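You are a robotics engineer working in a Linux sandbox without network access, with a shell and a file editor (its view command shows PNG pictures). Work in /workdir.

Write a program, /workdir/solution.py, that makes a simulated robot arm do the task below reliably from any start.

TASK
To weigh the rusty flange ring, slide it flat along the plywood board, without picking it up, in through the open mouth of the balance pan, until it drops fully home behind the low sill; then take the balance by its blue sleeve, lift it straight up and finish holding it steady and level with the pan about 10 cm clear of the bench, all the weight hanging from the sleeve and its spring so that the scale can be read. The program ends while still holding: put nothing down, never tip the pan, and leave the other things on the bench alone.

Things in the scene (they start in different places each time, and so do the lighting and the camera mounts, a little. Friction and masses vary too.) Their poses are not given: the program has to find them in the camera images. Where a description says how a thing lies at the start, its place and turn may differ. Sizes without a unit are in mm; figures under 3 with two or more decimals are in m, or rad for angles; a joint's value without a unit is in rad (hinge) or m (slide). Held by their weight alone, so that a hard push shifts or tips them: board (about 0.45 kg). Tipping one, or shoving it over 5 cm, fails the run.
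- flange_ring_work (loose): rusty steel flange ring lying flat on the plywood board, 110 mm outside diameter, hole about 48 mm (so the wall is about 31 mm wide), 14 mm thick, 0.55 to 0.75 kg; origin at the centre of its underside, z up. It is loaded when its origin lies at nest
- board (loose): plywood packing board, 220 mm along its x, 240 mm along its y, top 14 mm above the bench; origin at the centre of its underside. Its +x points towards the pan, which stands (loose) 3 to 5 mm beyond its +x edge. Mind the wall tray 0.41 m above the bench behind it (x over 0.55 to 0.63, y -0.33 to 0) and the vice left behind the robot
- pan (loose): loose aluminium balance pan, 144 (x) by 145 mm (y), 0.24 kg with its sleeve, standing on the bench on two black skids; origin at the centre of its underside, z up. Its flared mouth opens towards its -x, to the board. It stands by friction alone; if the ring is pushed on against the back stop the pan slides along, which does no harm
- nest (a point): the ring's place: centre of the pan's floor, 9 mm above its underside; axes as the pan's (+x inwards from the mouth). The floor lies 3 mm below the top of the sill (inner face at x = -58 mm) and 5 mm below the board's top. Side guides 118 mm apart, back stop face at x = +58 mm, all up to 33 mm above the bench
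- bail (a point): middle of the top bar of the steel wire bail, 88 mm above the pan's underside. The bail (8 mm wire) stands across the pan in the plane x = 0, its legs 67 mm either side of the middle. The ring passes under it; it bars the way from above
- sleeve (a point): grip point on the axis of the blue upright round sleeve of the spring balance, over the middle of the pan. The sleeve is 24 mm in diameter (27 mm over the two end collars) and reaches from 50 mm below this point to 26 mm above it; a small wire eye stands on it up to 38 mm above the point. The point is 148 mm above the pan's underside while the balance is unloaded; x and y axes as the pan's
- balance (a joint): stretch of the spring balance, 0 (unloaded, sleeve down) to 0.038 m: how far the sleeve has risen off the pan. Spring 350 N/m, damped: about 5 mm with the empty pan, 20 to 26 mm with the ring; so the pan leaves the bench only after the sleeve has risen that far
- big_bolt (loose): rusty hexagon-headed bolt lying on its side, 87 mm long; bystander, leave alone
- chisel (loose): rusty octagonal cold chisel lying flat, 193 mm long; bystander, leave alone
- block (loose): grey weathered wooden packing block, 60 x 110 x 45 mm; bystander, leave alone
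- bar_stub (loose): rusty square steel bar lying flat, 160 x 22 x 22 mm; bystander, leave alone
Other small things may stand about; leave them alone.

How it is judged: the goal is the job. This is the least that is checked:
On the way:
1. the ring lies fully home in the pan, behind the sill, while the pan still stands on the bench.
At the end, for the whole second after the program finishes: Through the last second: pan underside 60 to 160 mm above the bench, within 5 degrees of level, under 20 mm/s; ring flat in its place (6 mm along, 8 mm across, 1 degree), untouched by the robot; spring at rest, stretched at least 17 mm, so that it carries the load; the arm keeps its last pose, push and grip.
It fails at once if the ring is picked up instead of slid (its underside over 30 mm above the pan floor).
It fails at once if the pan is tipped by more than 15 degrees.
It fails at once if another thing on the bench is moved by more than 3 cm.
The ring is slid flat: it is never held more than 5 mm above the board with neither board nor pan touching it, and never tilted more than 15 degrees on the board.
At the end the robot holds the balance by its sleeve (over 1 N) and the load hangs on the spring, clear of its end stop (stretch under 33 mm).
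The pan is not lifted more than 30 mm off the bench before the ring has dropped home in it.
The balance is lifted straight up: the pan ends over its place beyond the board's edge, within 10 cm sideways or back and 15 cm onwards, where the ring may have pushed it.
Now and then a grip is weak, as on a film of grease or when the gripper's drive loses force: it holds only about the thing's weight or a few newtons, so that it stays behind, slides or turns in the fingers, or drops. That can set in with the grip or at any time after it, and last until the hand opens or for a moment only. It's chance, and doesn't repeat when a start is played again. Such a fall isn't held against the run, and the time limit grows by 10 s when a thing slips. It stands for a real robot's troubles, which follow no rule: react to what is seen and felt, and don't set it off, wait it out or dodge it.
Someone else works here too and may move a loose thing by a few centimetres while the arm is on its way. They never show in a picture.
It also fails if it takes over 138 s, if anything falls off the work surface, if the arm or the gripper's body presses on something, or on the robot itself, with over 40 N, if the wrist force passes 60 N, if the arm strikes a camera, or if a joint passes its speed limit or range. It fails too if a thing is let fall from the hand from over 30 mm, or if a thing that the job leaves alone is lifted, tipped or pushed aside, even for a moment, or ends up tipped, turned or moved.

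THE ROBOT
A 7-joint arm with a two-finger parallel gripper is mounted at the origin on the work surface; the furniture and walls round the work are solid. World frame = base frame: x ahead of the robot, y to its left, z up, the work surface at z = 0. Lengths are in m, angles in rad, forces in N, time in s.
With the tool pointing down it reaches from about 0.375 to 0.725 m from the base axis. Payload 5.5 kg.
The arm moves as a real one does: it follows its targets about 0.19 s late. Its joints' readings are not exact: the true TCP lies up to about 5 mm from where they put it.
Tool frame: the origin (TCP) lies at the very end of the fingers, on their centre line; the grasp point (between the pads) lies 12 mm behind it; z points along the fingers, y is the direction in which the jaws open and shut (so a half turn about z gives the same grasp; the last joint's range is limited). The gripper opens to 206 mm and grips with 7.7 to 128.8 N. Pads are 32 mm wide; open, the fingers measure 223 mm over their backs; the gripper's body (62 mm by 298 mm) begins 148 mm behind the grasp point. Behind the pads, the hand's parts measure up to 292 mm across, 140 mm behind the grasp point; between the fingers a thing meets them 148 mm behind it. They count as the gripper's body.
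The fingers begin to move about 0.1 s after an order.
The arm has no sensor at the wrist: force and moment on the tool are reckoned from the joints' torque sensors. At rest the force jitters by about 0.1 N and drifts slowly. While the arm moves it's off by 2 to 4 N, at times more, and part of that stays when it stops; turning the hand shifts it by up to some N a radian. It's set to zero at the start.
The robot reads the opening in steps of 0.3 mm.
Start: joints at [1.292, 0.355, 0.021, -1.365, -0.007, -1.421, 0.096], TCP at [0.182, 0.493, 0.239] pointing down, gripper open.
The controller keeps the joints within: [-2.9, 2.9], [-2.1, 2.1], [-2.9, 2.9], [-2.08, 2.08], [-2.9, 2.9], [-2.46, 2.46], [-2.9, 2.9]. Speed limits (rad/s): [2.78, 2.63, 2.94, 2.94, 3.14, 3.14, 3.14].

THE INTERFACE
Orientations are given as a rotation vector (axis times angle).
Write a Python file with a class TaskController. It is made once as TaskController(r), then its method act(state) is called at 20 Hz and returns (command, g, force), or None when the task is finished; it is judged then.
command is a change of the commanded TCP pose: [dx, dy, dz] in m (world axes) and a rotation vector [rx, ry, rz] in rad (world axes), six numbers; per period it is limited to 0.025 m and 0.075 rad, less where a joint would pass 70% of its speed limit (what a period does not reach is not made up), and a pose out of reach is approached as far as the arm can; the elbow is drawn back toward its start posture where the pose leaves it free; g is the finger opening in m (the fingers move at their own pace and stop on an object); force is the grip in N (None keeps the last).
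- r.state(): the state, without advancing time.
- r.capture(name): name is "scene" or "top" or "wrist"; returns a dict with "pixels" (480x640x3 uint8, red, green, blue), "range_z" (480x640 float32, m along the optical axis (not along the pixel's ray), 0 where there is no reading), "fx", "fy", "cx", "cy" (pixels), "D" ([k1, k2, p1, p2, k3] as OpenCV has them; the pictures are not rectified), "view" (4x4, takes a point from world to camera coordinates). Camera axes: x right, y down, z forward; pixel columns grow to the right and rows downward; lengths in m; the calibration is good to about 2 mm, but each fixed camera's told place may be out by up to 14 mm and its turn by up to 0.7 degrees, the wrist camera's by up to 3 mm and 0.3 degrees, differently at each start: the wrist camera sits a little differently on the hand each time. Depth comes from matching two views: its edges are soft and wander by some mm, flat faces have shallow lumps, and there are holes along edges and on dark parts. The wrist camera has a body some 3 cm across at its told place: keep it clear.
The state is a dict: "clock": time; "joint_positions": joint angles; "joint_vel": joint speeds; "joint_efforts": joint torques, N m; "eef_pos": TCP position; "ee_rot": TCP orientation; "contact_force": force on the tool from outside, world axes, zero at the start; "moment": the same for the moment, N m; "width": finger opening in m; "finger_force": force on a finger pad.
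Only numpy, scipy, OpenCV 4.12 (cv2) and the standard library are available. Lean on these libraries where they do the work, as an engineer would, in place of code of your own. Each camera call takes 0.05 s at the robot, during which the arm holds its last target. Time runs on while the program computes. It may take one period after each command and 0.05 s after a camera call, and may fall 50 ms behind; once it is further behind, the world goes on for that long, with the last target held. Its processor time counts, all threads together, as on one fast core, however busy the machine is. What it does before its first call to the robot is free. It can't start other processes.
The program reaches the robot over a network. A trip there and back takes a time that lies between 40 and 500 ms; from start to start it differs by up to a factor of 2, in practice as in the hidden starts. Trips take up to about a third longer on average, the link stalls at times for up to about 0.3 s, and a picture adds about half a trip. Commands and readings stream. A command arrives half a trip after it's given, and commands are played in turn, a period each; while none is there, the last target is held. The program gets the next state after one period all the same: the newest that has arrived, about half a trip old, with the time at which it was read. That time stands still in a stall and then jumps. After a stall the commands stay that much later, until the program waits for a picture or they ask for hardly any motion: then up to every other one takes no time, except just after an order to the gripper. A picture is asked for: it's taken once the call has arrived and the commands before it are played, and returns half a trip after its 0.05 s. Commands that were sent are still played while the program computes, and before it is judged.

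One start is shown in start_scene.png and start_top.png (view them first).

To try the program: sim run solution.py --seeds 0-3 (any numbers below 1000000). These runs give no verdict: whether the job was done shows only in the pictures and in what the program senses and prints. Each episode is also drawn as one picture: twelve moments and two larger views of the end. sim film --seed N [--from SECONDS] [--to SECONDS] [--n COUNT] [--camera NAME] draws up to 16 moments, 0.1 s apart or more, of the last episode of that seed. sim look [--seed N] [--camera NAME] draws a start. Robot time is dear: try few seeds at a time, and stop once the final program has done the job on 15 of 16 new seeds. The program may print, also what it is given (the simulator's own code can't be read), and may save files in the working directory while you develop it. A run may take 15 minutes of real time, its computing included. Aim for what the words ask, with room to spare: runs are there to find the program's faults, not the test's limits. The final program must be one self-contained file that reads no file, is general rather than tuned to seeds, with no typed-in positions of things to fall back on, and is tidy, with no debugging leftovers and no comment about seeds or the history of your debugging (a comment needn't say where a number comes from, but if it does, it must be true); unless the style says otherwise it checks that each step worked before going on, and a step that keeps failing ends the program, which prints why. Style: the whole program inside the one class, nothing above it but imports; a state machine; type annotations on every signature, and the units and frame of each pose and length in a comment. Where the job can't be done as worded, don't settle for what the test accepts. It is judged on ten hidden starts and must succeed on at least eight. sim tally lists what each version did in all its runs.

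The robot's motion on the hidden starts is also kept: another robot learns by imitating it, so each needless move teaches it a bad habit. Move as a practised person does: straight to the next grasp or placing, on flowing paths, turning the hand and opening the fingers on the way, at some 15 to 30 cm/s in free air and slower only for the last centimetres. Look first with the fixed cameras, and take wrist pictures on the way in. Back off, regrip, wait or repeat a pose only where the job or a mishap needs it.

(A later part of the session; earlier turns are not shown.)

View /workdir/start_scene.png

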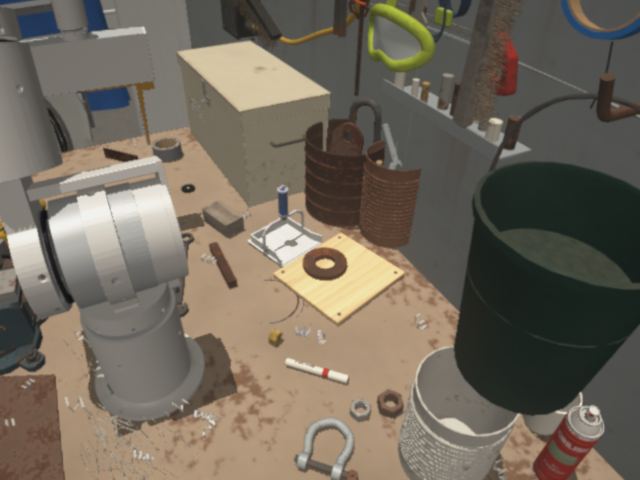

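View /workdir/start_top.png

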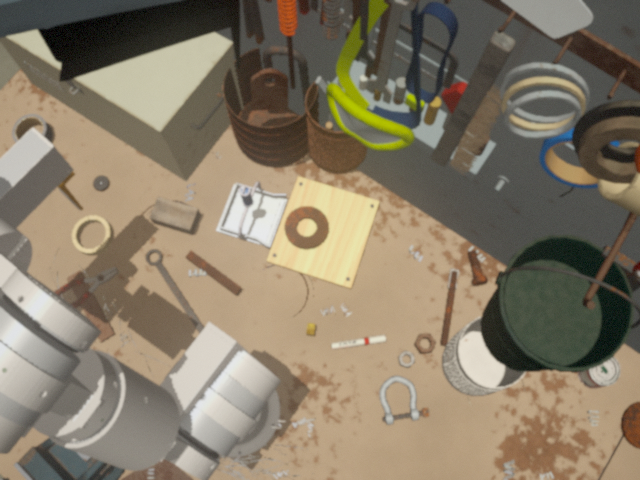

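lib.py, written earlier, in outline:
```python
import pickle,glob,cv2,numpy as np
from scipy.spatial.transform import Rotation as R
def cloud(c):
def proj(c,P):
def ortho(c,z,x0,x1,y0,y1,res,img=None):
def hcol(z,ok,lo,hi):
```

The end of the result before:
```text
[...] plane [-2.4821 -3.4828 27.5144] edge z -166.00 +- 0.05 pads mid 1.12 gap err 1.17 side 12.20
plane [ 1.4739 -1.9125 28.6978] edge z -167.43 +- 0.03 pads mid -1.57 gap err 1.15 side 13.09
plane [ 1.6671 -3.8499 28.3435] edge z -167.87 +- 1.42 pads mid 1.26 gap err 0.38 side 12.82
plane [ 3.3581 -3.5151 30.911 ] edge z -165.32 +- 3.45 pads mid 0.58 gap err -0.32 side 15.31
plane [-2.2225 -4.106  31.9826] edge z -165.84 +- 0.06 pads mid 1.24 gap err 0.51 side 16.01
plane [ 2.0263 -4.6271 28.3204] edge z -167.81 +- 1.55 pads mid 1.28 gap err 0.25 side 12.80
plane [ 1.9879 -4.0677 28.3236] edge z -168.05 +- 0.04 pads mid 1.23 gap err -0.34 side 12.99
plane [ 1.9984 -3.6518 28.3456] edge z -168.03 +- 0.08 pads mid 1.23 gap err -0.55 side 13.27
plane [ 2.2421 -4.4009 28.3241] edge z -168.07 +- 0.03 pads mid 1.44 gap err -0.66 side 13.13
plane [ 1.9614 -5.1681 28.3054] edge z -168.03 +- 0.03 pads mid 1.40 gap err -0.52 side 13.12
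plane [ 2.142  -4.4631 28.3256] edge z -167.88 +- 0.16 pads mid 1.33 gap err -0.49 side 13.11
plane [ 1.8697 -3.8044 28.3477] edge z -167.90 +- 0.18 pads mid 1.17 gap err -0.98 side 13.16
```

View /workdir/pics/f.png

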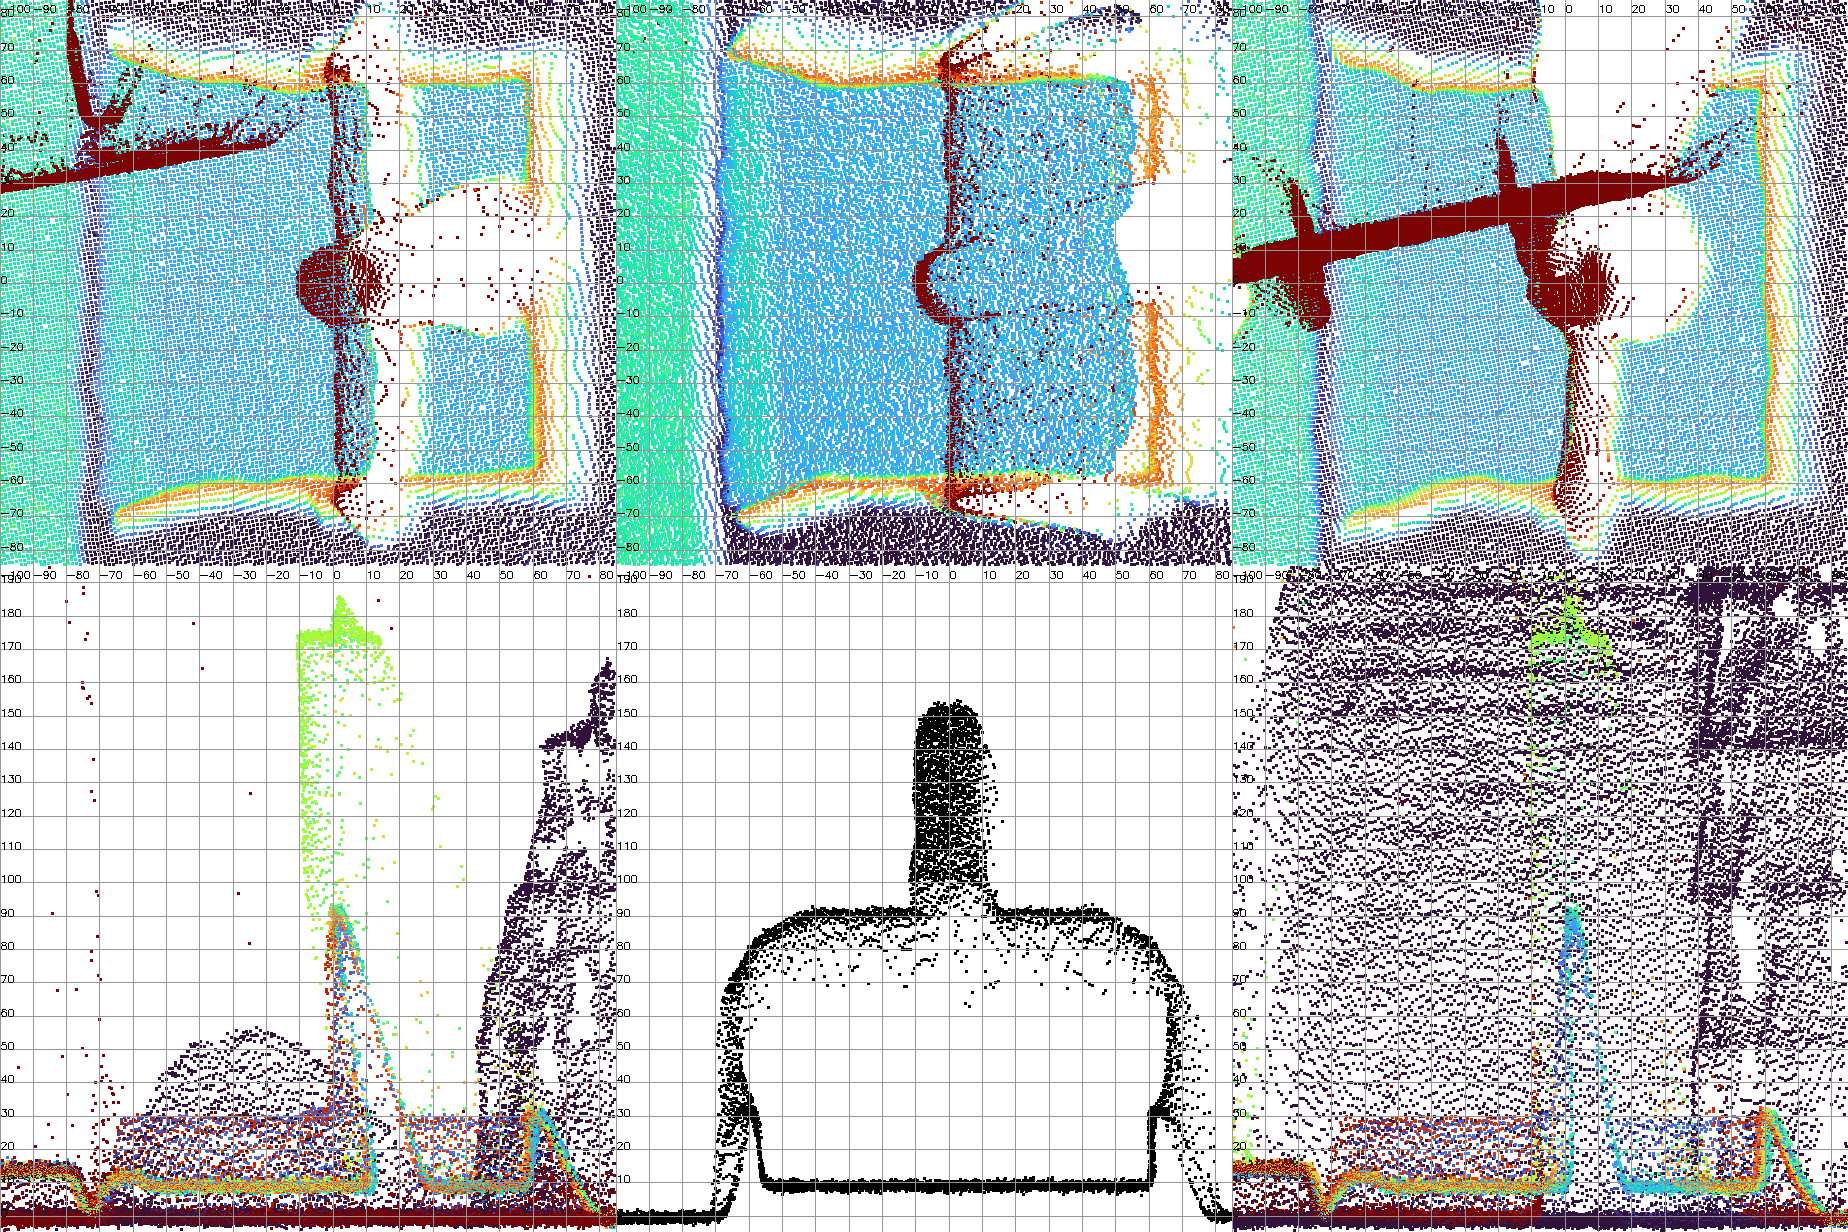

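```bash
cd /workdir; cat > solution.py <<'E'
from collections import deque
from typing import Any, Callable

import cv2
import numpy as np
from scipy.interpolate import BSpline
from scipy.optimize import least_squares
from scipy.spatial.transform import Rotation


class TaskController:
    """Slides the flange ring into the balance pan, then lifts the balance by its sleeve.

    The jaws lie along the pan's axis, so the long gripper body stays parallel to the wall. One
    finger goes behind the ring and one into its hole, which cages the ring without gripping it.
    Once the ring is on the centre line the hand tips back: the front finger and the body clear
    the bail and the sleeve while the rear pad pushes the ring home.

    Lengths are in m, angles in rad, forces in N, times in s. Frames:
      world  the robot's base frame, z up
      pan    origin under the pan's centre, +x inwards from the mouth, z up
      tool   origin at the TCP, z along the fingers, y along the jaws, +x towards the camera
    A "place" is [x, y (m, world), heading of the pan's +x (rad, about world z)].
    A "pose" is [x, y, z (TCP, m, world), heading of the jaw axis (rad, about world z), tilt of the
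    hand back from that heading (rad), lean of the hand to the left of it (rad), jaw opening (m)].
    A "cloud" is N x [x, y (m, world), height above the bench (m)].

    Each state is a method: it senses, queues a motion and returns the next state's name.
    """

    X, Y, Z, HEADING, TILT, LEAN, JAW = range(7)  # indices into a pose
    PERIOD = 0.05  # s
    TIME_LIMIT = 130.0  # s
    MAX_TRIES = 5  # per step

    # The things: m, pan frame; heights are above the bench.
    BOARD_TOP = 0.014
    RING_RADIUS, HOLE_RADIUS = 0.055, 0.024
    RING_TOP_HOME = 0.023
    WALL_TOP = 0.033
    WALL_LINE = np.array([[-0.069, 0.070], [-0.043, 0.061], [0.060, 0.061], [0.060, 0.0]])  # left half
    BAIL_HALF_SPAN, BAIL_TOP, BAIL_BEND, BAIL_RADIUS = 0.067, 0.088, 0.022, 0.004
    SLEEVE_BOTTOM, SLEEVE_TOP, SLEEVE_RADIUS = 0.098, 0.174, 0.0125
    STRETCH = 0.023  # of the loaded spring
    TRAY_EDGE = np.array([[0.55, -0.33], [0.63, 0.0]])  # m, world: front edge of the wall tray

    # The robot: m, tool frame unless noted.
    CAMERA_MOUNT = np.array([[0.0, -0.9787, -0.2052, 0.0762],  # takes camera to tool coordinates
                             [1.0, 0.0, 0.0, -0.0033],
                             [0.0, -0.2052, 0.9787, -0.2565],
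                             [0.0, 0.0, 0.0, 1.0]])
    BODY_FACE_X, BODY_EDGE_Z = 0.0298, -0.167  # the body's face and lower edge, seen by that camera
    FINGER_THICKNESS, FINGER_HALF_WIDTH = 0.0085, 0.016
    WRIST_LENGTH = 0.469  # TCP to wrist axis
    SHOULDER_HEIGHT, MIN_REACH = 0.333, 0.445  # m, world z; least shoulder-to-wrist distance
    HAND_DOWN = Rotation.from_matrix([[0, -1, 0], [-1, 0, 0], [0, 0, -1]])  # all pose angles zero

    # The motions.
    JAW_OPEN, JAW_CAGE = 0.058, 0.042  # m
    GRIP_FORCE = 30.0  # N
    TIP_CLEARANCE = 0.0022  # m, lowest fingertip edge over the board
    PUSH_END = 0.005  # m, pan x of the ring's centre: just past the back stop
    LOOK_HEIGHT, HOVER_HEIGHT = 0.075, 0.212  # m, TCP above the bench
    GRIP_DEPTH = 0.043  # m, TCP beyond the sleeve's middle, so that the pads span both collars
    HOLD_HEIGHT = 0.100  # m, pan underside above the bench
    FREE_SPEED, SLIDE_SPEED, NEAR_SPEED = 0.28, 0.11, 0.04  # m/s
    BUMP_FORCE = 18.0  # N, a change of force that no step of the job needs

    def __init__(self, r: Any) -> None:
        self.robot = r
        self.states: dict[str, Callable[[], str]] = {
            "survey": self._survey, "look_at_ring": self._look_at_ring, "slide": self._slide,
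            "back_off": self._back_off, "withdraw": self._withdraw, "look_at_pan": self._look_at_pan,
            "reach_sleeve": self._reach_sleeve, "grip": self._grip, "lift": self._lift,
            "check_hold": self._check_hold, "let_go": self._let_go}
        self.state = "survey"
        self.reading: dict = {}
        self.tries: dict[str, int] = {}
        self.queue: deque[np.ndarray] = deque()  # poses still to be sent, one a period
        self.guard: Callable[[], str | None] | None = None  # names a state if the motion must stop
        self.pose = np.zeros(7)  # the pose last commanded
        self.pan = np.zeros(3)  # place of the pan
        self.ring = np.zeros(2)  # m, world x and y of the ring's centre
        self.bench = 0.0  # m, world z that the TCP reads at bench level
        self.grip_ticks = 0
        self.rays: dict[str, np.ndarray] = {}  # per camera: each pixel's ray, camera frame, z = 1

    def act(self, state: dict) -> tuple[np.ndarray, float, float] | None:
        if not self.reading:
            self.pose = self._pose_of(state)
        self.reading = state
        if state["clock"] > self.TIME_LIMIT:
            self.state = self._fail("out of time")
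        elif self.guard and (escape := self.guard()):
            self.queue.clear()
            self.state = escape
        while not self.queue and self.state in self.states:
            self.guard = None
            self.state = self.states[self.state]()
        if not self.queue:
            return None
        last, self.pose = self.pose, self.queue.popleft()
        turn = (self._rotation(self.pose) * self._rotation(last).inv()).as_rotvec()
        return np.r_[self.pose[:3] - last[:3], turn], float(self.pose[self.JAW]), self.GRIP_FORCE

    # ---------------------------------------------------------------- states

    def _survey(self) -> str:
        """Finds ring and pan roughly with a fixed camera, and swings over the sleeve to the ring."""
        if self._worn_out("survey"):
            return self._fail("the fixed cameras do not show the ring and the balance")
        if not (self._find_roughly("scene") or self._find_roughly("top")):
            return "survey"
        look = self._ring_look_pose()
        side = self._to_pan(look[:2])[1]  # m, pan y
        height = self.pose[self.Z]  # m, world: the start is higher than the sleeve
        before = np.r_[self._to_world([0.17, side]), height, self.pan[2] + 0.3, 0, 0, self.JAW_OPEN]
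        beyond = np.r_[self._to_world([-0.16, side]), height, self.pan[2], 0, 0, self.JAW_OPEN]
        self._move([self._off_wall(before), self._off_wall(beyond), look], self.FREE_SPEED)
        self._dwell(0.15)
        return "look_at_ring"

    def _look_at_ring(self) -> str:
        """Measures ring, pan and bench level from close by, just before the fingers go down."""
        if self._worn_out("look_at_ring"):
            return self._fail("the ring cannot be found, or will not go into the pan")
        cloud, _ = self._wrist_cloud()
        if self._measure(cloud) is None:
            print("ring or pan not in the wrist picture: asking the fixed cameras")
            if self._find_roughly("scene") or self._find_roughly("top"):
                return "back_off"
            return "look_at_ring"
        return "slide"

    def _slide(self) -> str:
        """Straddles the ring's rear wall and slides the ring home in one stroke."""
        if self._worn_out("slide"):
            return self._fail("the ring will not drop home in the pan")
        start = self._to_pan(self.ring)  # m, pan frame
        stroke = self._stroke(start)
        above = self._along_fingers(stroke[0], -0.035)
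        self._move([above, self._along_fingers(stroke[0], -0.020), stroke[0]], 0.15, ease_in=0.02)
        self._follow(stroke, self.SLIDE_SPEED, ease_in=0.015)
        self._dwell(0.15)
        self._guard_bumps("back_off")
        return "withdraw"

    def _back_off(self) -> str:
        """Rises clear of the ring and returns to where the wrist camera sees it."""
        look = self._ring_look_pose()
        clear = self._along_fingers(self.pose, -0.05)
        over = np.r_[look[:2], max(look[self.Z], clear[self.Z]), look[3:]]
        self._move([clear, over, look], 0.15)
        self._dwell(0.15)
        return "look_at_ring"

    def _withdraw(self) -> str:
        """Draws the fingers out behind the bail and arcs over to above the sleeve."""
        hover = self._sleeve_pose(self.HOVER_HEIGHT)
        out = self._along_fingers(self.pose, -0.05)
        out[:2] -= 0.008 * self._direction(self.pan[2])
        crest = hover.copy()
        crest[:2] -= 0.082 * self._direction(self.pan[2])
        crest[self.Z] += 0.012
        crest[self.JAW] = self.JAW_CAGE
        self._move([self._off_wall(out), crest, hover], self.FREE_SPEED)
        self._dwell(0.15)
        return "look_at_pan"

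    def _look_at_pan(self) -> str:
        """Checks that the ring lies home, and measures where the sleeve now stands."""
        cloud, _ = self._wrist_cloud()
        ring_top = self._measure(cloud)
        if ring_top is None:
            if self._worn_out("look_at_pan"):
                return self._fail("the wrist camera does not show the pan and the ring")
            if self._find_roughly("scene") or self._find_roughly("top"):
                self._move([self._raised(), self._sleeve_pose(self.HOVER_HEIGHT)], 0.15)
                self._dwell(0.15)
            return "look_at_pan"
        if self._ring_is_home(ring_top):
            return "reach_sleeve"
        print("the ring is not home: sliding it again")
        look = self._ring_look_pose()
        raised = self._raised()
        over = np.r_[look[:2], raised[2:]]
        self._move([raised, raised, over, look], self.FREE_SPEED)
        self._dwell(0.15)
        return "look_at_ring"

    def _reach_sleeve(self) -> str:
        """Lowers the open fingers on either side of the sleeve."""
        if self._worn_out("reach_sleeve"):
            return self._fail("the sleeve cannot be held")
        grip = self._sleeve_pose()
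        aligned = np.r_[grip[:2], self.pose[self.Z], grip[3:]]
        via = [aligned]
        if abs(self._to_pan(self.pose[:2])[0]) > 0.008:  # too far off to line up while sinking
            aligned[self.Z] = self._raised()[self.Z]
            via = [self._raised(), aligned, aligned]
        self._move(via + [grip], 0.18, ease_in=0.008)
        self._guard_bumps("let_go")
        self.grip_ticks = 0
        return "grip"

    def _grip(self) -> str:
        """Closes the fingers and waits until they bear on something as wide as the sleeve."""
        width, force = self.reading["width"], self.reading["finger_force"]
        if self.grip_ticks and 0.021 < width < 0.031 and force > 0.6 * self.GRIP_FORCE:
            return "lift"
        self.grip_ticks += 1
        if width < 0.018 or self.grip_ticks * self.PERIOD > 2.0:
            print(f"no firm grip on the sleeve ({width * 1000:.0f} mm, {force:.0f} N): letting go")
            return "let_go"
        self.queue.append(np.r_[self.pose[:self.JAW], 0.0])
        return "grip"

    def _lift(self) -> str:
        """Lifts straight up: first the spring stretches, then the pan leaves the bench."""
        top = self.pose.copy()
        top[self.Z] += self.HOLD_HEIGHT + self.STRETCH
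        self._move([top], 0.15, acceleration=0.25)
        self._dwell(0.4)
        self.guard = lambda: None if self._grip_is_firm() else "check_hold"
        return "check_hold"

    def _check_hold(self) -> str:
        """Ends if the loaded pan hangs as it should; if not, stands it on the bench for a new grip."""
        cloud, sleeve_z = self._wrist_cloud()
        self.reading = self.robot.state()
        height, tilt = self._hanging_pan(cloud)
        slip = sleeve_z + self.GRIP_DEPTH  # m, tool z
        if (self._grip_is_firm() and abs(slip) < 0.005 and abs(height - self.HOLD_HEIGHT) < 0.012
                and tilt < np.radians(3.0)):
            print(f"holding the balance, the pan {height * 1000:.0f} mm above the bench")
            return "done"
        print(f"the hold is not good (pan {height * 1000:.0f} mm up, tilted {np.degrees(tilt):.1f} deg, "
              f"sleeve slipped {slip * 1000:.0f} mm): gripping anew")
        if height > 0.004:
            down = self.pose.copy()
            down[self.Z] -= height + 0.4 * self.STRETCH
            self._move([down], 0.12, ease_in=0.02)
            self._guard_bumps("let_go")
        return "let_go"

    def _let_go(self) -> str:
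        """Opens the fingers round the standing balance."""
        self.queue.append(np.r_[self.pose[:self.JAW], self.JAW_OPEN])
        self._dwell(0.45)
        return "look_at_pan"

    def _worn_out(self, step: str) -> bool:
        self.tries[step] = self.tries.get(step, 0) + 1
        return self.tries[step] > self.MAX_TRIES

    def _fail(self, why: str) -> str:
        print(f"giving up: {why}")
        self.queue.clear()
        return "failed"

    def _grip_is_firm(self) -> bool:
        return self.reading["width"] > 0.021 and self.reading["finger_force"] > 0.4 * self.GRIP_FORCE

    def _guard_bumps(self, escape: str) -> None:
        """Stops the queued motion, and goes to the state `escape`, if the hand runs into something."""
        rest = np.array(self.robot.state()["contact_force"])  # N, world

        def guard() -> str | None:
            if np.linalg.norm(self.reading["contact_force"] - rest) < self.BUMP_FORCE:
                return None
            print("the hand has run into something: stopping")
            return escape
        self.guard = guard

    # ---------------------------------------------------------------- poses

    @staticmethod
    def _direction(heading: float) -> np.ndarray:
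        return np.array([np.cos(heading), np.sin(heading)])

    @staticmethod
    def _relative(points: np.ndarray, place: np.ndarray) -> np.ndarray:
        """World x, y (m) of one or many points, in the frame of a pan at `place`."""
        cos, sin = np.cos(place[2]), np.sin(place[2])
        return (points - place[:2]) @ np.array([[cos, -sin], [sin, cos]])

    def _to_pan(self, points: np.ndarray) -> np.ndarray:
        return self._relative(points, self.pan)

    def _to_world(self, point: list[float] | np.ndarray) -> np.ndarray:
        """Pan x, y (m) to world x, y (m)."""
        ahead, left = self._direction(self.pan[2]), self._direction(self.pan[2] + np.pi / 2)
        return self.pan[:2] + point[0] * ahead + point[1] * left

    def _rotation(self, pose: np.ndarray) -> Rotation:
        """The tool's orientation in the world."""
        angles = [pose[self.HEADING], -pose[self.LEAN], -pose[self.TILT]]
        return Rotation.from_euler("ZXY", angles) * self.HAND_DOWN

    def _pose_of(self, state: dict) -> np.ndarray:
        turn = Rotation.from_rotvec(state["ee_rot"]) * self.HAND_DOWN.inv()
        heading, lean, tilt = turn.as_euler("ZXY")
        return np.r_[state["eef_pos"], heading, -tilt, -lean, state["width"]]

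    def _along_fingers(self, pose: np.ndarray, distance: float) -> np.ndarray:
        """`pose` shifted by `distance` (m) along tool z."""
        return np.r_[pose[:3] + self._rotation(pose).apply([0, 0, distance]), pose[3:]]

    def _raised(self) -> np.ndarray:
        """The present pose, but no lower than the height that clears the sleeve."""
        pose = self.pose.copy()
        pose[self.Z] = max(pose[self.Z], self.bench + self.HOVER_HEIGHT)
        return pose

    def _wrist_shift(self, pose: np.ndarray) -> float:
        """How far (m) the wrist of a hand without lean should come in towards the robot.

        The wrist keeps off the tray, and further off the tools that hang above it, but it never
        comes nearer to the shoulder than the elbow can fold: then the shift is negative.
        """
        upright = pose.copy()
        upright[self.LEAN] = 0.0
        wrist = self._along_fingers(upright, -self.WRIST_LENGTH)[:3]  # m, world
        edge = self.TRAY_EDGE[1] - self.TRAY_EDGE[0]
        gap = (wrist[:2] - self.TRAY_EDGE[0]) @ np.array([-edge[1], edge[0]]) / np.linalg.norm(edge)
        wanted = np.interp(wrist[2], [0.48, 0.53], [0.11, 0.19])  # m, more room higher up
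        least = np.sqrt(max(self.MIN_REACH ** 2 - (wrist[2] - self.SHOULDER_HEIGHT) ** 2, 0.0))
        return float(min(max(wanted - gap, 0.0), np.linalg.norm(wrist[:2]) - least))

    def _off_wall(self, pose: np.ndarray) -> np.ndarray:
        """`pose` with the lean that gives the wrist its room."""
        leaning = pose.copy()
        leaning[self.LEAN] = np.clip(self._wrist_shift(pose) / self.WRIST_LENGTH, -0.12, 0.25)
        return leaning

    def _ring_look_pose(self) -> np.ndarray:
        """Above the ring and to the robot's side of it, where the camera also sees the pan."""
        x, y = self._to_pan(self.ring)  # m, pan frame
        spot = self._to_world([np.clip(x - 0.02, -0.20, -0.13), y])
        pose = np.r_[spot, self.bench + self.LOOK_HEIGHT, self.pan[2], np.radians(4), 0, self.JAW_OPEN]
        pose[:2] += np.clip(self._wrist_shift(pose), 0.0, 0.05) * self._direction(self.pan[2] + np.pi / 2)
        return self._off_wall(pose)

    def _sleeve_pose(self, height: float | None = None) -> np.ndarray:
        """The pose that grips the sleeve or, with `height` (m above the bench), hovers over it."""
        middle = self.bench + (self.SLEEVE_BOTTOM + self.SLEEVE_TOP) / 2  # m, world z
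        pose = np.r_[self.pan[:2], middle - self.GRIP_DEPTH, self.pan[2], 0, 0, self.JAW_OPEN]
        pose = self._off_wall(pose)
        pose[self.Z] = middle
        pose = self._along_fingers(pose, self.GRIP_DEPTH)
        if height is not None:
            pose[self.Z] = self.bench + height
        return pose

    def _push_pose(self, ring: np.ndarray, jaw: float, stand_off: float) -> np.ndarray:
        """The pose whose rear pad stands `stand_off` (m) behind a ring at `ring` (m, pan frame)."""
        tilt = np.radians(np.interp(ring[0], [-0.17, -0.10, -0.05, -0.01], [2.0, 7.5, 15.0, 20.0]))
        pad = self._to_world([ring[0] - self.RING_RADIUS - stand_off, ring[1]])
        pose = np.r_[pad, self.bench + self.BOARD_TOP + self.TIP_CLEARANCE, self.pan[2], tilt, 0, jaw]
        pose[self.LEAN] = np.clip(self._off_wall(pose)[self.LEAN], -0.07, 0.07)
        pose[self.Z] += (self.FINGER_THICKNESS * np.sin(tilt)
                         + self.FINGER_HALF_WIDTH * abs(np.sin(pose[self.LEAN])))
        pose[:3] += self._rotation(pose).apply([0, -jaw / 2, 0])
        return pose

    def _stroke(self, start: np.ndarray) -> np.ndarray:
        """Poses that close the cage on a ring at `start` (m, pan frame) and slide it home."""
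        line = -np.clip(0.15 * start[1], -0.003, 0.003)  # m, pan y: the ring trails in the cage
        centred = max(-0.095, 0.7 * start[0])  # m, pan x from which the ring runs straight
        bend = min((start[0] + centred) / 2, max(start[0], -0.135))  # m, pan x: clears the flares
        curve = self._spline([start, [bend, line], [centred, line]], 40)
        straight = np.linspace(curve[-1], [self.PUSH_END, line], 30)[1:]
        path = np.vstack([curve, straight])  # m, pan frame
        run = np.r_[0.0, np.cumsum(np.linalg.norm(np.diff(path, axis=0), axis=1))]
        slack = np.interp(run, [0.0, 0.008], [1.0, 0.0])
        wide = np.interp(start[0], [-0.07, -0.03], [self.JAW_OPEN, self.JAW_CAGE])  # m: spares the bail
        return np.array([self._push_pose(ring, self.JAW_CAGE + share * (wide - self.JAW_CAGE), 0.008 * share)
                         for ring, share in zip(path, slack)])

    # ---------------------------------------------------------------- motion

    @staticmethod
    def _spline(corners: list, count: int) -> np.ndarray:
        """`count` points from the first corner to the last, rounding the corners between."""
        degree = min(2, len(corners) - 1)
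        knots = np.r_[[0.0] * degree, np.linspace(0, 1, len(corners) - degree + 1), [1.0] * degree]
        return BSpline(knots, np.array(corners), degree)(np.linspace(0, 1, count))

    def _move(self, via: list[np.ndarray], speed: float, ease_in: float = 0.0,
              acceleration: float = 0.5) -> None:
        """Queues a flowing path from the present pose past the poses `via`, to the last of them."""
        self._follow(self._spline([self.pose] + via, 200), speed, ease_in, acceleration)

    def _follow(self, path: np.ndarray, speed: float, ease_in: float = 0.0,
                acceleration: float = 0.5) -> None:
        """Queues the poses `path` from rest to rest at `speed` (m/s), the last `ease_in` (m) slowly."""
        change = np.diff(path, axis=0)
        steps = np.linalg.norm(np.c_[change[:, :3], 0.25 * change[:, 3:6]], axis=1) + 1e-7  # m
        run = np.r_[0.0, np.cumsum(steps)]
        fine = np.linspace(0.0, run[-1], 400)
        limit = np.where(run[-1] - fine < ease_in, self.NEAR_SPEED, speed)
        limit[[0, -1]] = 0.0
        pace = np.sqrt((limit ** 2 + 2 * acceleration * np.abs(fine[:, None] - fine)).min(axis=1))
        times = np.r_[0.0, np.cumsum(2 * np.diff(fine) / (pace[1:] + pace[:-1]))]
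        ticks = np.linspace(0.0, times[-1], int(np.ceil(times[-1] / self.PERIOD)) + 1)[1:]
        reached = np.interp(ticks, times, fine)
        self.queue.extend(np.column_stack([np.interp(reached, run, column) for column in path.T]))

    def _dwell(self, duration: float) -> None:
        """Holds the last queued pose for `duration` (s), so that the lagging arm arrives."""
        self.queue.extend([self.queue[-1]] * round(duration / self.PERIOD))

    # ---------------------------------------------------------------- vision

    def _camera_points(self, name: str) -> tuple[dict, np.ndarray]:
        """A picture and its points, rows x columns x 3 (m, camera frame); zero where none is read."""
        shot = self.robot.capture(name)
        if name not in self.rays:
            rows, columns = shot["range_z"].shape
            pixels = np.dstack(np.meshgrid(np.arange(columns), np.arange(rows))).astype(np.float32)
            flat = cv2.undistortPoints(pixels.reshape(-1, 1, 2), *self._lens(shot))
            self.rays[name] = np.dstack([flat.reshape(rows, columns, 2), np.ones((rows, columns), "f4")])
        return shot, self.rays[name] * shot["range_z"][..., None]

    @staticmethod
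    def _lens(shot: dict) -> tuple[np.ndarray, np.ndarray]:
        matrix = np.array([[shot["fx"], 0, shot["cx"]], [0, shot["fy"], shot["cy"]], [0, 0, 1.0]])
        return matrix, np.asarray(shot["D"], float)

    @staticmethod
    def _blue(shot: dict) -> np.ndarray:
        return cv2.inRange(cv2.cvtColor(shot["pixels"], cv2.COLOR_RGB2HSV), (98, 100, 25), (125, 255, 255)) > 0

    @staticmethod
    def _fit_plane(points: np.ndarray, level: float, bands: tuple[float, ...]) -> np.ndarray:
        """[a, b, c] of the plane z = a x + b y + c (m) near z = `level`, in ever narrower `bands` (m)."""
        terms = np.c_[points[:, :2], np.ones(len(points))]
        plane = np.array([0.0, 0.0, level])
        for band in bands:
            near = np.abs(points[:, 2] - terms @ plane) < band
            plane = np.linalg.lstsq(terms[near], points[near, 2], rcond=None)[0]
        return plane

    def _level(self, points: np.ndarray) -> tuple[np.ndarray, np.ndarray]:
        """World points (m) as a cloud, and the plane of the bench among them."""
        low = points[::17]
        low = low[(np.abs(low[:, 2]) < 0.04) & (np.hypot(low[:, 0], low[:, 1]) < 0.75)]
        plane = self._fit_plane(low, np.percentile(low[:, 2], 20), (0.008, 0.006, 0.004, 0.003))
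        return np.c_[points[:, :2], points[:, 2] - points[:, :2] @ plane[:2] - plane[2]], plane

    def _find_roughly(self, camera: str) -> bool:
        """Sets `pan` and `ring` from a fixed camera, good to a centimetre or two."""
        shot, points = self._camera_points(camera)
        seen = shot["range_z"] > 0
        cloud, _ = self._level(cv2.transform(points, np.linalg.inv(shot["view"])[:3])[seen])
        blue = cloud[self._blue(shot)[seen]]
        blue = blue[(np.abs(blue[:, 2] - 0.136) < 0.05) & (np.hypot(blue[:, 0], blue[:, 1]) < 0.8), :2]
        if len(blue) < 8:
            return False
        crowd = (np.linalg.norm(blue[:, None] - blue[::len(blue) // 200 + 1], axis=2) < 0.02).sum(axis=0)
        sleeve = blue[::len(blue) // 200 + 1][np.argmax(crowd)]  # m, world
        ring = self._match_ring(cloud, sleeve)
        if ring is None:
            return False
        toward = sleeve - ring
        heading = np.arctan2(toward[1], toward[0]) if np.linalg.norm(toward) > 0.08 else self.pan[2]
        pan = self._match_pan(cloud, np.r_[sleeve, heading], ring, 0.025, 0.7)
        if pan is None:
            return False
        self.pan, self.ring = pan, ring
        return True

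    def _wrist_cloud(self) -> tuple[np.ndarray, float]:
        """A cloud from the wrist camera, and the tool z (m) of the middle of a sleeve in the jaws.

        The cloud is made true to the fingers rather than to the camera's told place, and `bench`
        is set from it, so that the errors of the mount and of the joints drop out.
        """
        shot, points = self._camera_points("wrist")
        seen = shot["range_z"] > 0
        local = cv2.transform(points, self.CAMERA_MOUNT[:3])[seen]  # m, tool frame
        local -= self._mount_error(shot, local[local[:, 2] < -0.015]).astype(np.float32)
        tool = np.linalg.inv(self.CAMERA_MOUNT @ shot["view"])  # takes tool to world coordinates
        cloud, plane = self._level(local[local[:, 2] > 0.004] @ tool[:3, :3].T + tool[:3, 3])
        self.bench = float(plane @ np.r_[tool[:2, 3], 1.0])
        held = local[self._blue(shot)[seen] & (np.hypot(local[:, 0], local[:, 1]) < 0.025), 2]
        return cloud, float(np.mean(np.percentile(held, [3, 97]))) if len(held) > 30 else np.inf

    def _mount_error(self, shot: dict, hand: np.ndarray) -> np.ndarray:
        """How far (m, tool frame) the points `hand` show the gripper from where it is."""
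        x, y, z = hand.T
        face = hand[(z < -0.176) & (np.abs(x - self.BODY_FACE_X) < 0.007)][::11]
        slope_y, slope_z, at_origin = self._fit_plane(face[:, [1, 2, 0]], self.BODY_FACE_X, (0.007, 0.002))
        face_x = at_origin + slope_z * self.BODY_EDGE_Z

        # The face's lower edge is sharp only in the colour picture.
        across, along = np.meshgrid(np.linspace(-0.012, 0.012, 25), np.linspace(-0.005, 0.005, 51))
        probes = np.dstack([face_x + slope_y * across, across, self.BODY_EDGE_Z + along])
        probes = cv2.transform(probes, np.linalg.inv(self.CAMERA_MOUNT)[:3]).reshape(-1, 3)
        pixels = cv2.projectPoints(probes, np.zeros(3), np.zeros(3), *self._lens(shot))[0]
        strip = cv2.remap(shot["pixels"], pixels.reshape(*along.shape, 2).astype(np.float32), None,
                          cv2.INTER_LINEAR).astype(np.float32)
        contrast = np.linalg.norm(np.gradient(cv2.GaussianBlur(strip, (0, 0), 1.5), axis=0), axis=2)
        edge = along[np.argmax(contrast.mean(axis=1)), 0]

        pads = y[(z > -0.075) & (np.abs(x) < 0.008) & (np.abs(np.abs(y) - self.pose[self.JAW] / 2) < 0.007)]
        sides = [pads[pads < 0], pads[pads > 0]]
        middle = np.mean([np.median(side) for side in sides]) if min(map(len, sides)) > 30 else 0.0
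        return np.array([face_x - self.BODY_FACE_X, middle, edge])

    def _measure(self, cloud: np.ndarray) -> np.ndarray | None:
        """Sets `ring` and `pan` from a wrist cloud; returns the points on the ring's top, if found."""
        ring = self._match_ring(cloud, self.pan[:2])
        pan = None if ring is None else self._match_pan(cloud, self.pan, ring, 0.07, 0.3)
        if pan is None:
            return None
        self.ring, top = self._fit_ring(cloud, ring)
        self.pan = self._fit_pan(cloud, pan)
        return top

    @staticmethod
    def _raster(points: np.ndarray, centre: np.ndarray, half: int, cell: float) -> np.ndarray:
        """Marks the cells (`cell` m wide, [x, y], `half` each way from `centre`) that hold points."""
        index = np.round((points[:, :2] - centre) / cell).astype(int) + half
        index = index[((index >= 0) & (index <= 2 * half)).all(axis=1)]
        grid = np.zeros((2 * half + 1, 2 * half + 1), np.float32)
        grid[index[:, 0], index[:, 1]] = 1.0
        return grid

    def _match_ring(self, cloud: np.ndarray, near: np.ndarray) -> np.ndarray | None:
        """World x, y (m) of the raised annulus within 0.3 m of `near`, to a few mm."""
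        cell, half = 0.003, 120
        raised = self._raster(cloud[np.abs(cloud[:, 2] - 0.027) < 0.007], near, half, cell)
        radius = cell * np.hypot(*np.mgrid[-24:25, -24:25])
        wall = (radius > self.HOLE_RADIUS + cell) & (radius < self.RING_RADIUS - cell)
        hole = radius < self.HOLE_RADIUS - cell
        rim = (radius > self.RING_RADIUS + cell) & (radius < self.RING_RADIUS + 5 * cell)
        kernel = wall / wall.sum() - 0.5 * hole / hole.sum() - 0.7 * rim / rim.sum()
        score = cv2.filter2D(raised, -1, kernel, borderType=cv2.BORDER_CONSTANT)
        best = np.array(np.unravel_index(np.argmax(score), score.shape))
        return near + (best - half) * cell if score.max() > 0.22 else None

    def _match_pan(self, cloud: np.ndarray, guess: np.ndarray, ring: np.ndarray, shift: float,
                   turn: float) -> np.ndarray | None:
        """The place of the pan's walls, within `shift` (m) and `turn` (rad) of the place `guess`."""
        cell, size = 0.003, 36
        half = size + round(shift / cell)
        walls = cloud[np.abs(cloud[:, 2] - 0.028) < 0.009]
        walls = walls[np.linalg.norm(walls[:, :2] - ring, axis=1) > self.RING_RADIUS + 0.003]
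        seen = self._raster(walls, guess[:2], half, cell)
        offsets = cell * np.mgrid[-size:size + 1, -size:size + 1].reshape(2, -1).T
        distance = self._wall_distance(offsets).reshape(2 * size + 1, -1)
        wall, beside = distance < 0.004, (distance > 0.009) & (distance < 0.02)
        kernel = (wall / wall.sum() - beside / beside.sum()).astype(np.float32)
        best, place = 0.15, None
        for heading in guess[2] + np.arange(-turn, turn + 0.01, 0.05):
            spin = cv2.getRotationMatrix2D((size, size), np.degrees(heading), 1.0)
            score = cv2.matchTemplate(seen, cv2.warpAffine(kernel, spin, kernel.shape), cv2.TM_CCORR)
            if score.max() > best:
                index = np.array(np.unravel_index(np.argmax(score), score.shape))
                best, place = score.max(), np.r_[guess[:2] + (index + size - half) * cell, heading]
        return place

    def _wall_distance(self, points: np.ndarray) -> np.ndarray:
        """Distance (m) of `points` (m, pan x and y) from the centre line of the pan's walls."""
        offset = np.c_[points[:, 0], np.abs(points[:, 1])][:, None] - self.WALL_LINE[:-1]
        span = np.diff(self.WALL_LINE, axis=0)
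        share = np.clip((offset * span).sum(axis=2) / (span ** 2).sum(axis=1), 0.0, 1.0)
        return np.linalg.norm(offset - share[..., None] * span, axis=2).min(axis=1)

    def _pan_distance(self, place: np.ndarray, cloud: np.ndarray) -> np.ndarray:
        """Distance (m) of each point from the walls, bail and sleeve of a pan at `place`."""
        flat, z = self._relative(cloud[:, :2], place), cloud[:, 2]
        wall = np.maximum(self._wall_distance(flat) - 0.002, z - self.WALL_TOP)
        bend = np.c_[np.abs(flat[:, 1]) - self.BAIL_HALF_SPAN, z - self.BAIL_TOP] + self.BAIL_BEND
        arch = np.linalg.norm(np.maximum(bend, 0), axis=1) + np.minimum(bend.max(axis=1), 0) - self.BAIL_BEND
        bail = np.hypot(arch, flat[:, 0]) - self.BAIL_RADIUS
        sleeve = np.maximum.reduce([np.linalg.norm(flat, axis=1) - self.SLEEVE_RADIUS,
                                    z - self.SLEEVE_TOP, self.SLEEVE_BOTTOM - z])
        return np.minimum.reduce([wall, bail, sleeve])

    def _fit_pan(self, cloud: np.ndarray, guess: np.ndarray) -> np.ndarray:
        """Refines the place `guess` to about a millimetre."""
        points = cloud[(cloud[:, 2] > 0.018) & (cloud[:, 2] < self.SLEEVE_TOP)]
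        points = points[(np.abs(self._relative(points[:, :2], guess)) < 0.08).all(axis=1)]
        off_ring = np.linalg.norm(points[:, :2] - self.ring, axis=1) > self.RING_RADIUS + 0.002
        points = points[off_ring | (points[:, 2] > 0.04)]
        points = points[::len(points) // 1200 + 1]
        return least_squares(self._pan_distance, guess, args=(points,), loss="cauchy", f_scale=0.001,
                             x_scale=[1, 1, 15], xtol=1e-5, ftol=1e-4, max_nfev=20).x

    def _fit_ring(self, cloud: np.ndarray, guess: np.ndarray) -> tuple[np.ndarray, np.ndarray]:
        """The ring's centre (m, world x and y) near `guess`, and the points on its top."""
        middle = (self.RING_RADIUS + self.HOLE_RADIUS) / 2  # m, radius
        half_wall = self.RING_RADIUS - middle
        near = cloud[(np.abs(cloud[:, :2] - guess) < self.RING_RADIUS + 0.005).all(axis=1)]
        near = near[np.abs(near[:, 2] - 0.026) < 0.008]
        off = np.abs(np.linalg.norm(near[:, :2] - guess, axis=1) - middle)
        core = near[off < half_wall - 0.006]
        plane = self._fit_plane(core, np.median(core[:, 2]), (0.004, 0.002))
        flush = np.abs(near[:, 2] - near[:, :2] @ plane[:2] - plane[2]) < 0.0015
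        top = near[flush & (off < half_wall + 0.003)][::3, :2]

        def overhang(centre: np.ndarray) -> np.ndarray:
            return np.maximum(np.abs(np.linalg.norm(top - centre, axis=1) - middle) - half_wall + 0.004, 0)
        return least_squares(overhang, guess, loss="soft_l1", f_scale=0.002, xtol=1e-5).x, core

    def _slope(self, top: np.ndarray) -> float:
        """Tilt (rad) of the flat face whose points are `top`."""
        return float(np.hypot(*self._fit_plane(top, np.median(top[:, 2]), (0.006, 0.002))[:2]))

    def _ring_is_home(self, top: np.ndarray) -> bool:
        """Whether the ring lies flat between sill and back stop; on the sill it would slope by 1.6 deg."""
        x, y = self._to_pan(self.ring)  # m, pan frame
        behind_sill = x > 0.0 or (x > -0.004 and self._slope(top) < np.radians(0.9))
        return bool(behind_sill and x < 0.008 and abs(y) < 0.008)

    def _hanging_pan(self, cloud: np.ndarray) -> tuple[float, float]:
        """Height (m above the bench) and tilt (rad) of the pan under the hand, read off the ring's top."""
        radius = np.linalg.norm(cloud[:, :2] - self.ring, axis=1)
        top = cloud[(radius > self.HOLE_RADIUS + 0.007) & (radius < self.RING_RADIUS - 0.007)]
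        if len(top) < 100:
            return 0.0, np.inf
        return float(np.median(top[:, 2])) - self.RING_TOP_HOME, self._slope(top)
E
cat > t1.py <<'E'
from lib import *
import time, solution
class Fake:
    def capture(s,n): return s.d[n]
for f in sorted(glob.glob('data/start_*')):
    for cam in('scene','top'):
        r=Fake(); r.d=pickle.load(open(f,'rb')); t=solution.TaskController(r); t0=time.process_time()
        print(cam,t._find_roughly(cam),t.pan[:2],np.degrees(t.pan[2]).round(1),t.ring,t._to_pan(t.ring),round(time.process_time()-t0,3))
log,pics=pickle.load(open(sorted(glob.glob('data/p2_*'))[-1],'rb'))
r=Fake();t=solution.TaskController(r)
for c in pics[1:]:
    r.d={c['name']:c}; t0=time.process_time()
    if c['name']=='wrist':
        t.pose[6]=.06; t.pan=np.array([.49,.05,1.45]); cl,sz=t._wrist_cloud(); t1=time.process_time(); top=t._measure(cl)
        print('wrist',t.pan[:2],np.degrees(t.pan[2]).round(1),t.ring,t._to_pan(t.ring),'bench %.4f'%t.bench,np.degrees(t._slope(top)).round(2),round(t1-t0,3),round(time.process_time()-t1,3))
    else: print(c['name'],t._find_roughly(c['name']),t.pan[:2],np.degrees(t.pan[2]).round(1),t.ring)
E
OMP_NUM_THREADS=1 OPENBLAS_NUM_THREADS=1 python3 t1.py
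```

```text
scene True [0.4522 0.0482] 96.5 [ 0.4132 -0.1168] [-0.1595  0.0575] 0.101
top True [0.4518 0.0286] 91.0 [ 0.4158 -0.1304] [-0.1584  0.0387] 0.075
scene True [ 0.5047 -0.0316] 73.3 [ 0.4807 -0.1936] [-0.1621 -0.0234] 0.08
top True [ 0.5156 -0.0398] 75.3 [ 0.4916 -0.2048] [-0.1657 -0.0187] 0.077
scene True [0.479  0.0741] 89.1 [ 0.485  -0.0999] [-0.1739 -0.0086] 0.078
top True [0.4563 0.0965] 90.8 [ 0.4743 -0.0865] [-0.1832 -0.0154] 0.085
scene False [0. 0.] 0.0 [0. 0.] [0. 0.] 0.058
top True [0.4914 0.0797] 75.0 [ 0.4404 -0.0973] [-0.1842  0.0035] 0.082
scene False [0. 0.] 0.0 [0. 0.] [0. 0.] 0.06
top True [0.4587 0.06  ] 83.1 [ 0.4647 -0.135 ] [-0.1929 -0.0295] 0.083
scene True [0.4843 0.0255] 79.6 [ 0.4093 -0.1065] [-0.1433  0.05  ] 0.085
top True [0.4884 0.0308] 74.5 [ 0.4164 -0.1102] [-0.1551  0.0318] 0.083
wrist [0.4727 0.0751] 76.7 [ 0.4359 -0.0979] [-0.1769 -0.004 ] bench -0.0006 0.35 0.051 0.046
scene False [0.4727 0.0751] 76.7 [ 0.4359 -0.0979]
top False [0.4727 0.0751] 76.7 [ 0.4359 -0.0979]
wrist [0.4723 0.076 ] 76.1 [ 0.4359 -0.097 ] [-0.1767 -0.0061] bench -0.0010 0.03 0.025 0.052
scene False [0.4723 0.076 ] 76.1 [ 0.4359 -0.097 ]
wrist [0.4726 0.0763] 76.9 [ 0.4363 -0.0973] [-0.1773 -0.004 ] bench -0.0012 0.16 0.024 0.053
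scene False [0.4726 0.0763] 76.9 [ 0.4363 -0.0973]
top False [0.4726 0.0763] 76.9 [ 0.4363 -0.0973]
wrist [0.4723 0.0775] 76.3 [ 0.4368 -0.0966] [-0.1776 -0.0065] bench -0.0013 0.04 0.023 0.052
scene False [0.4723 0.0775] 76.3 [ 0.4368 -0.0966]
wrist [0.4732 0.0753] 77.3 [ 0.4362 -0.0977] [-0.1769 -0.0018] bench -0.0013 0.23 0.024 0.051
scene False [0.4732 0.0753] 77.3 [ 0.4362 -0.0977]
wrist [0.4737 0.0743] 76.7 [ 0.4371 -0.0986] [-0.1767 -0.0042] bench -0.0013 0.13 0.023 0.051
scene False [0.4737 0.0743] 76.7 [ 0.4371 -0.0986]
top False [0.4737 0.0743] 76.7 [ 0.4371 -0.0986]
```

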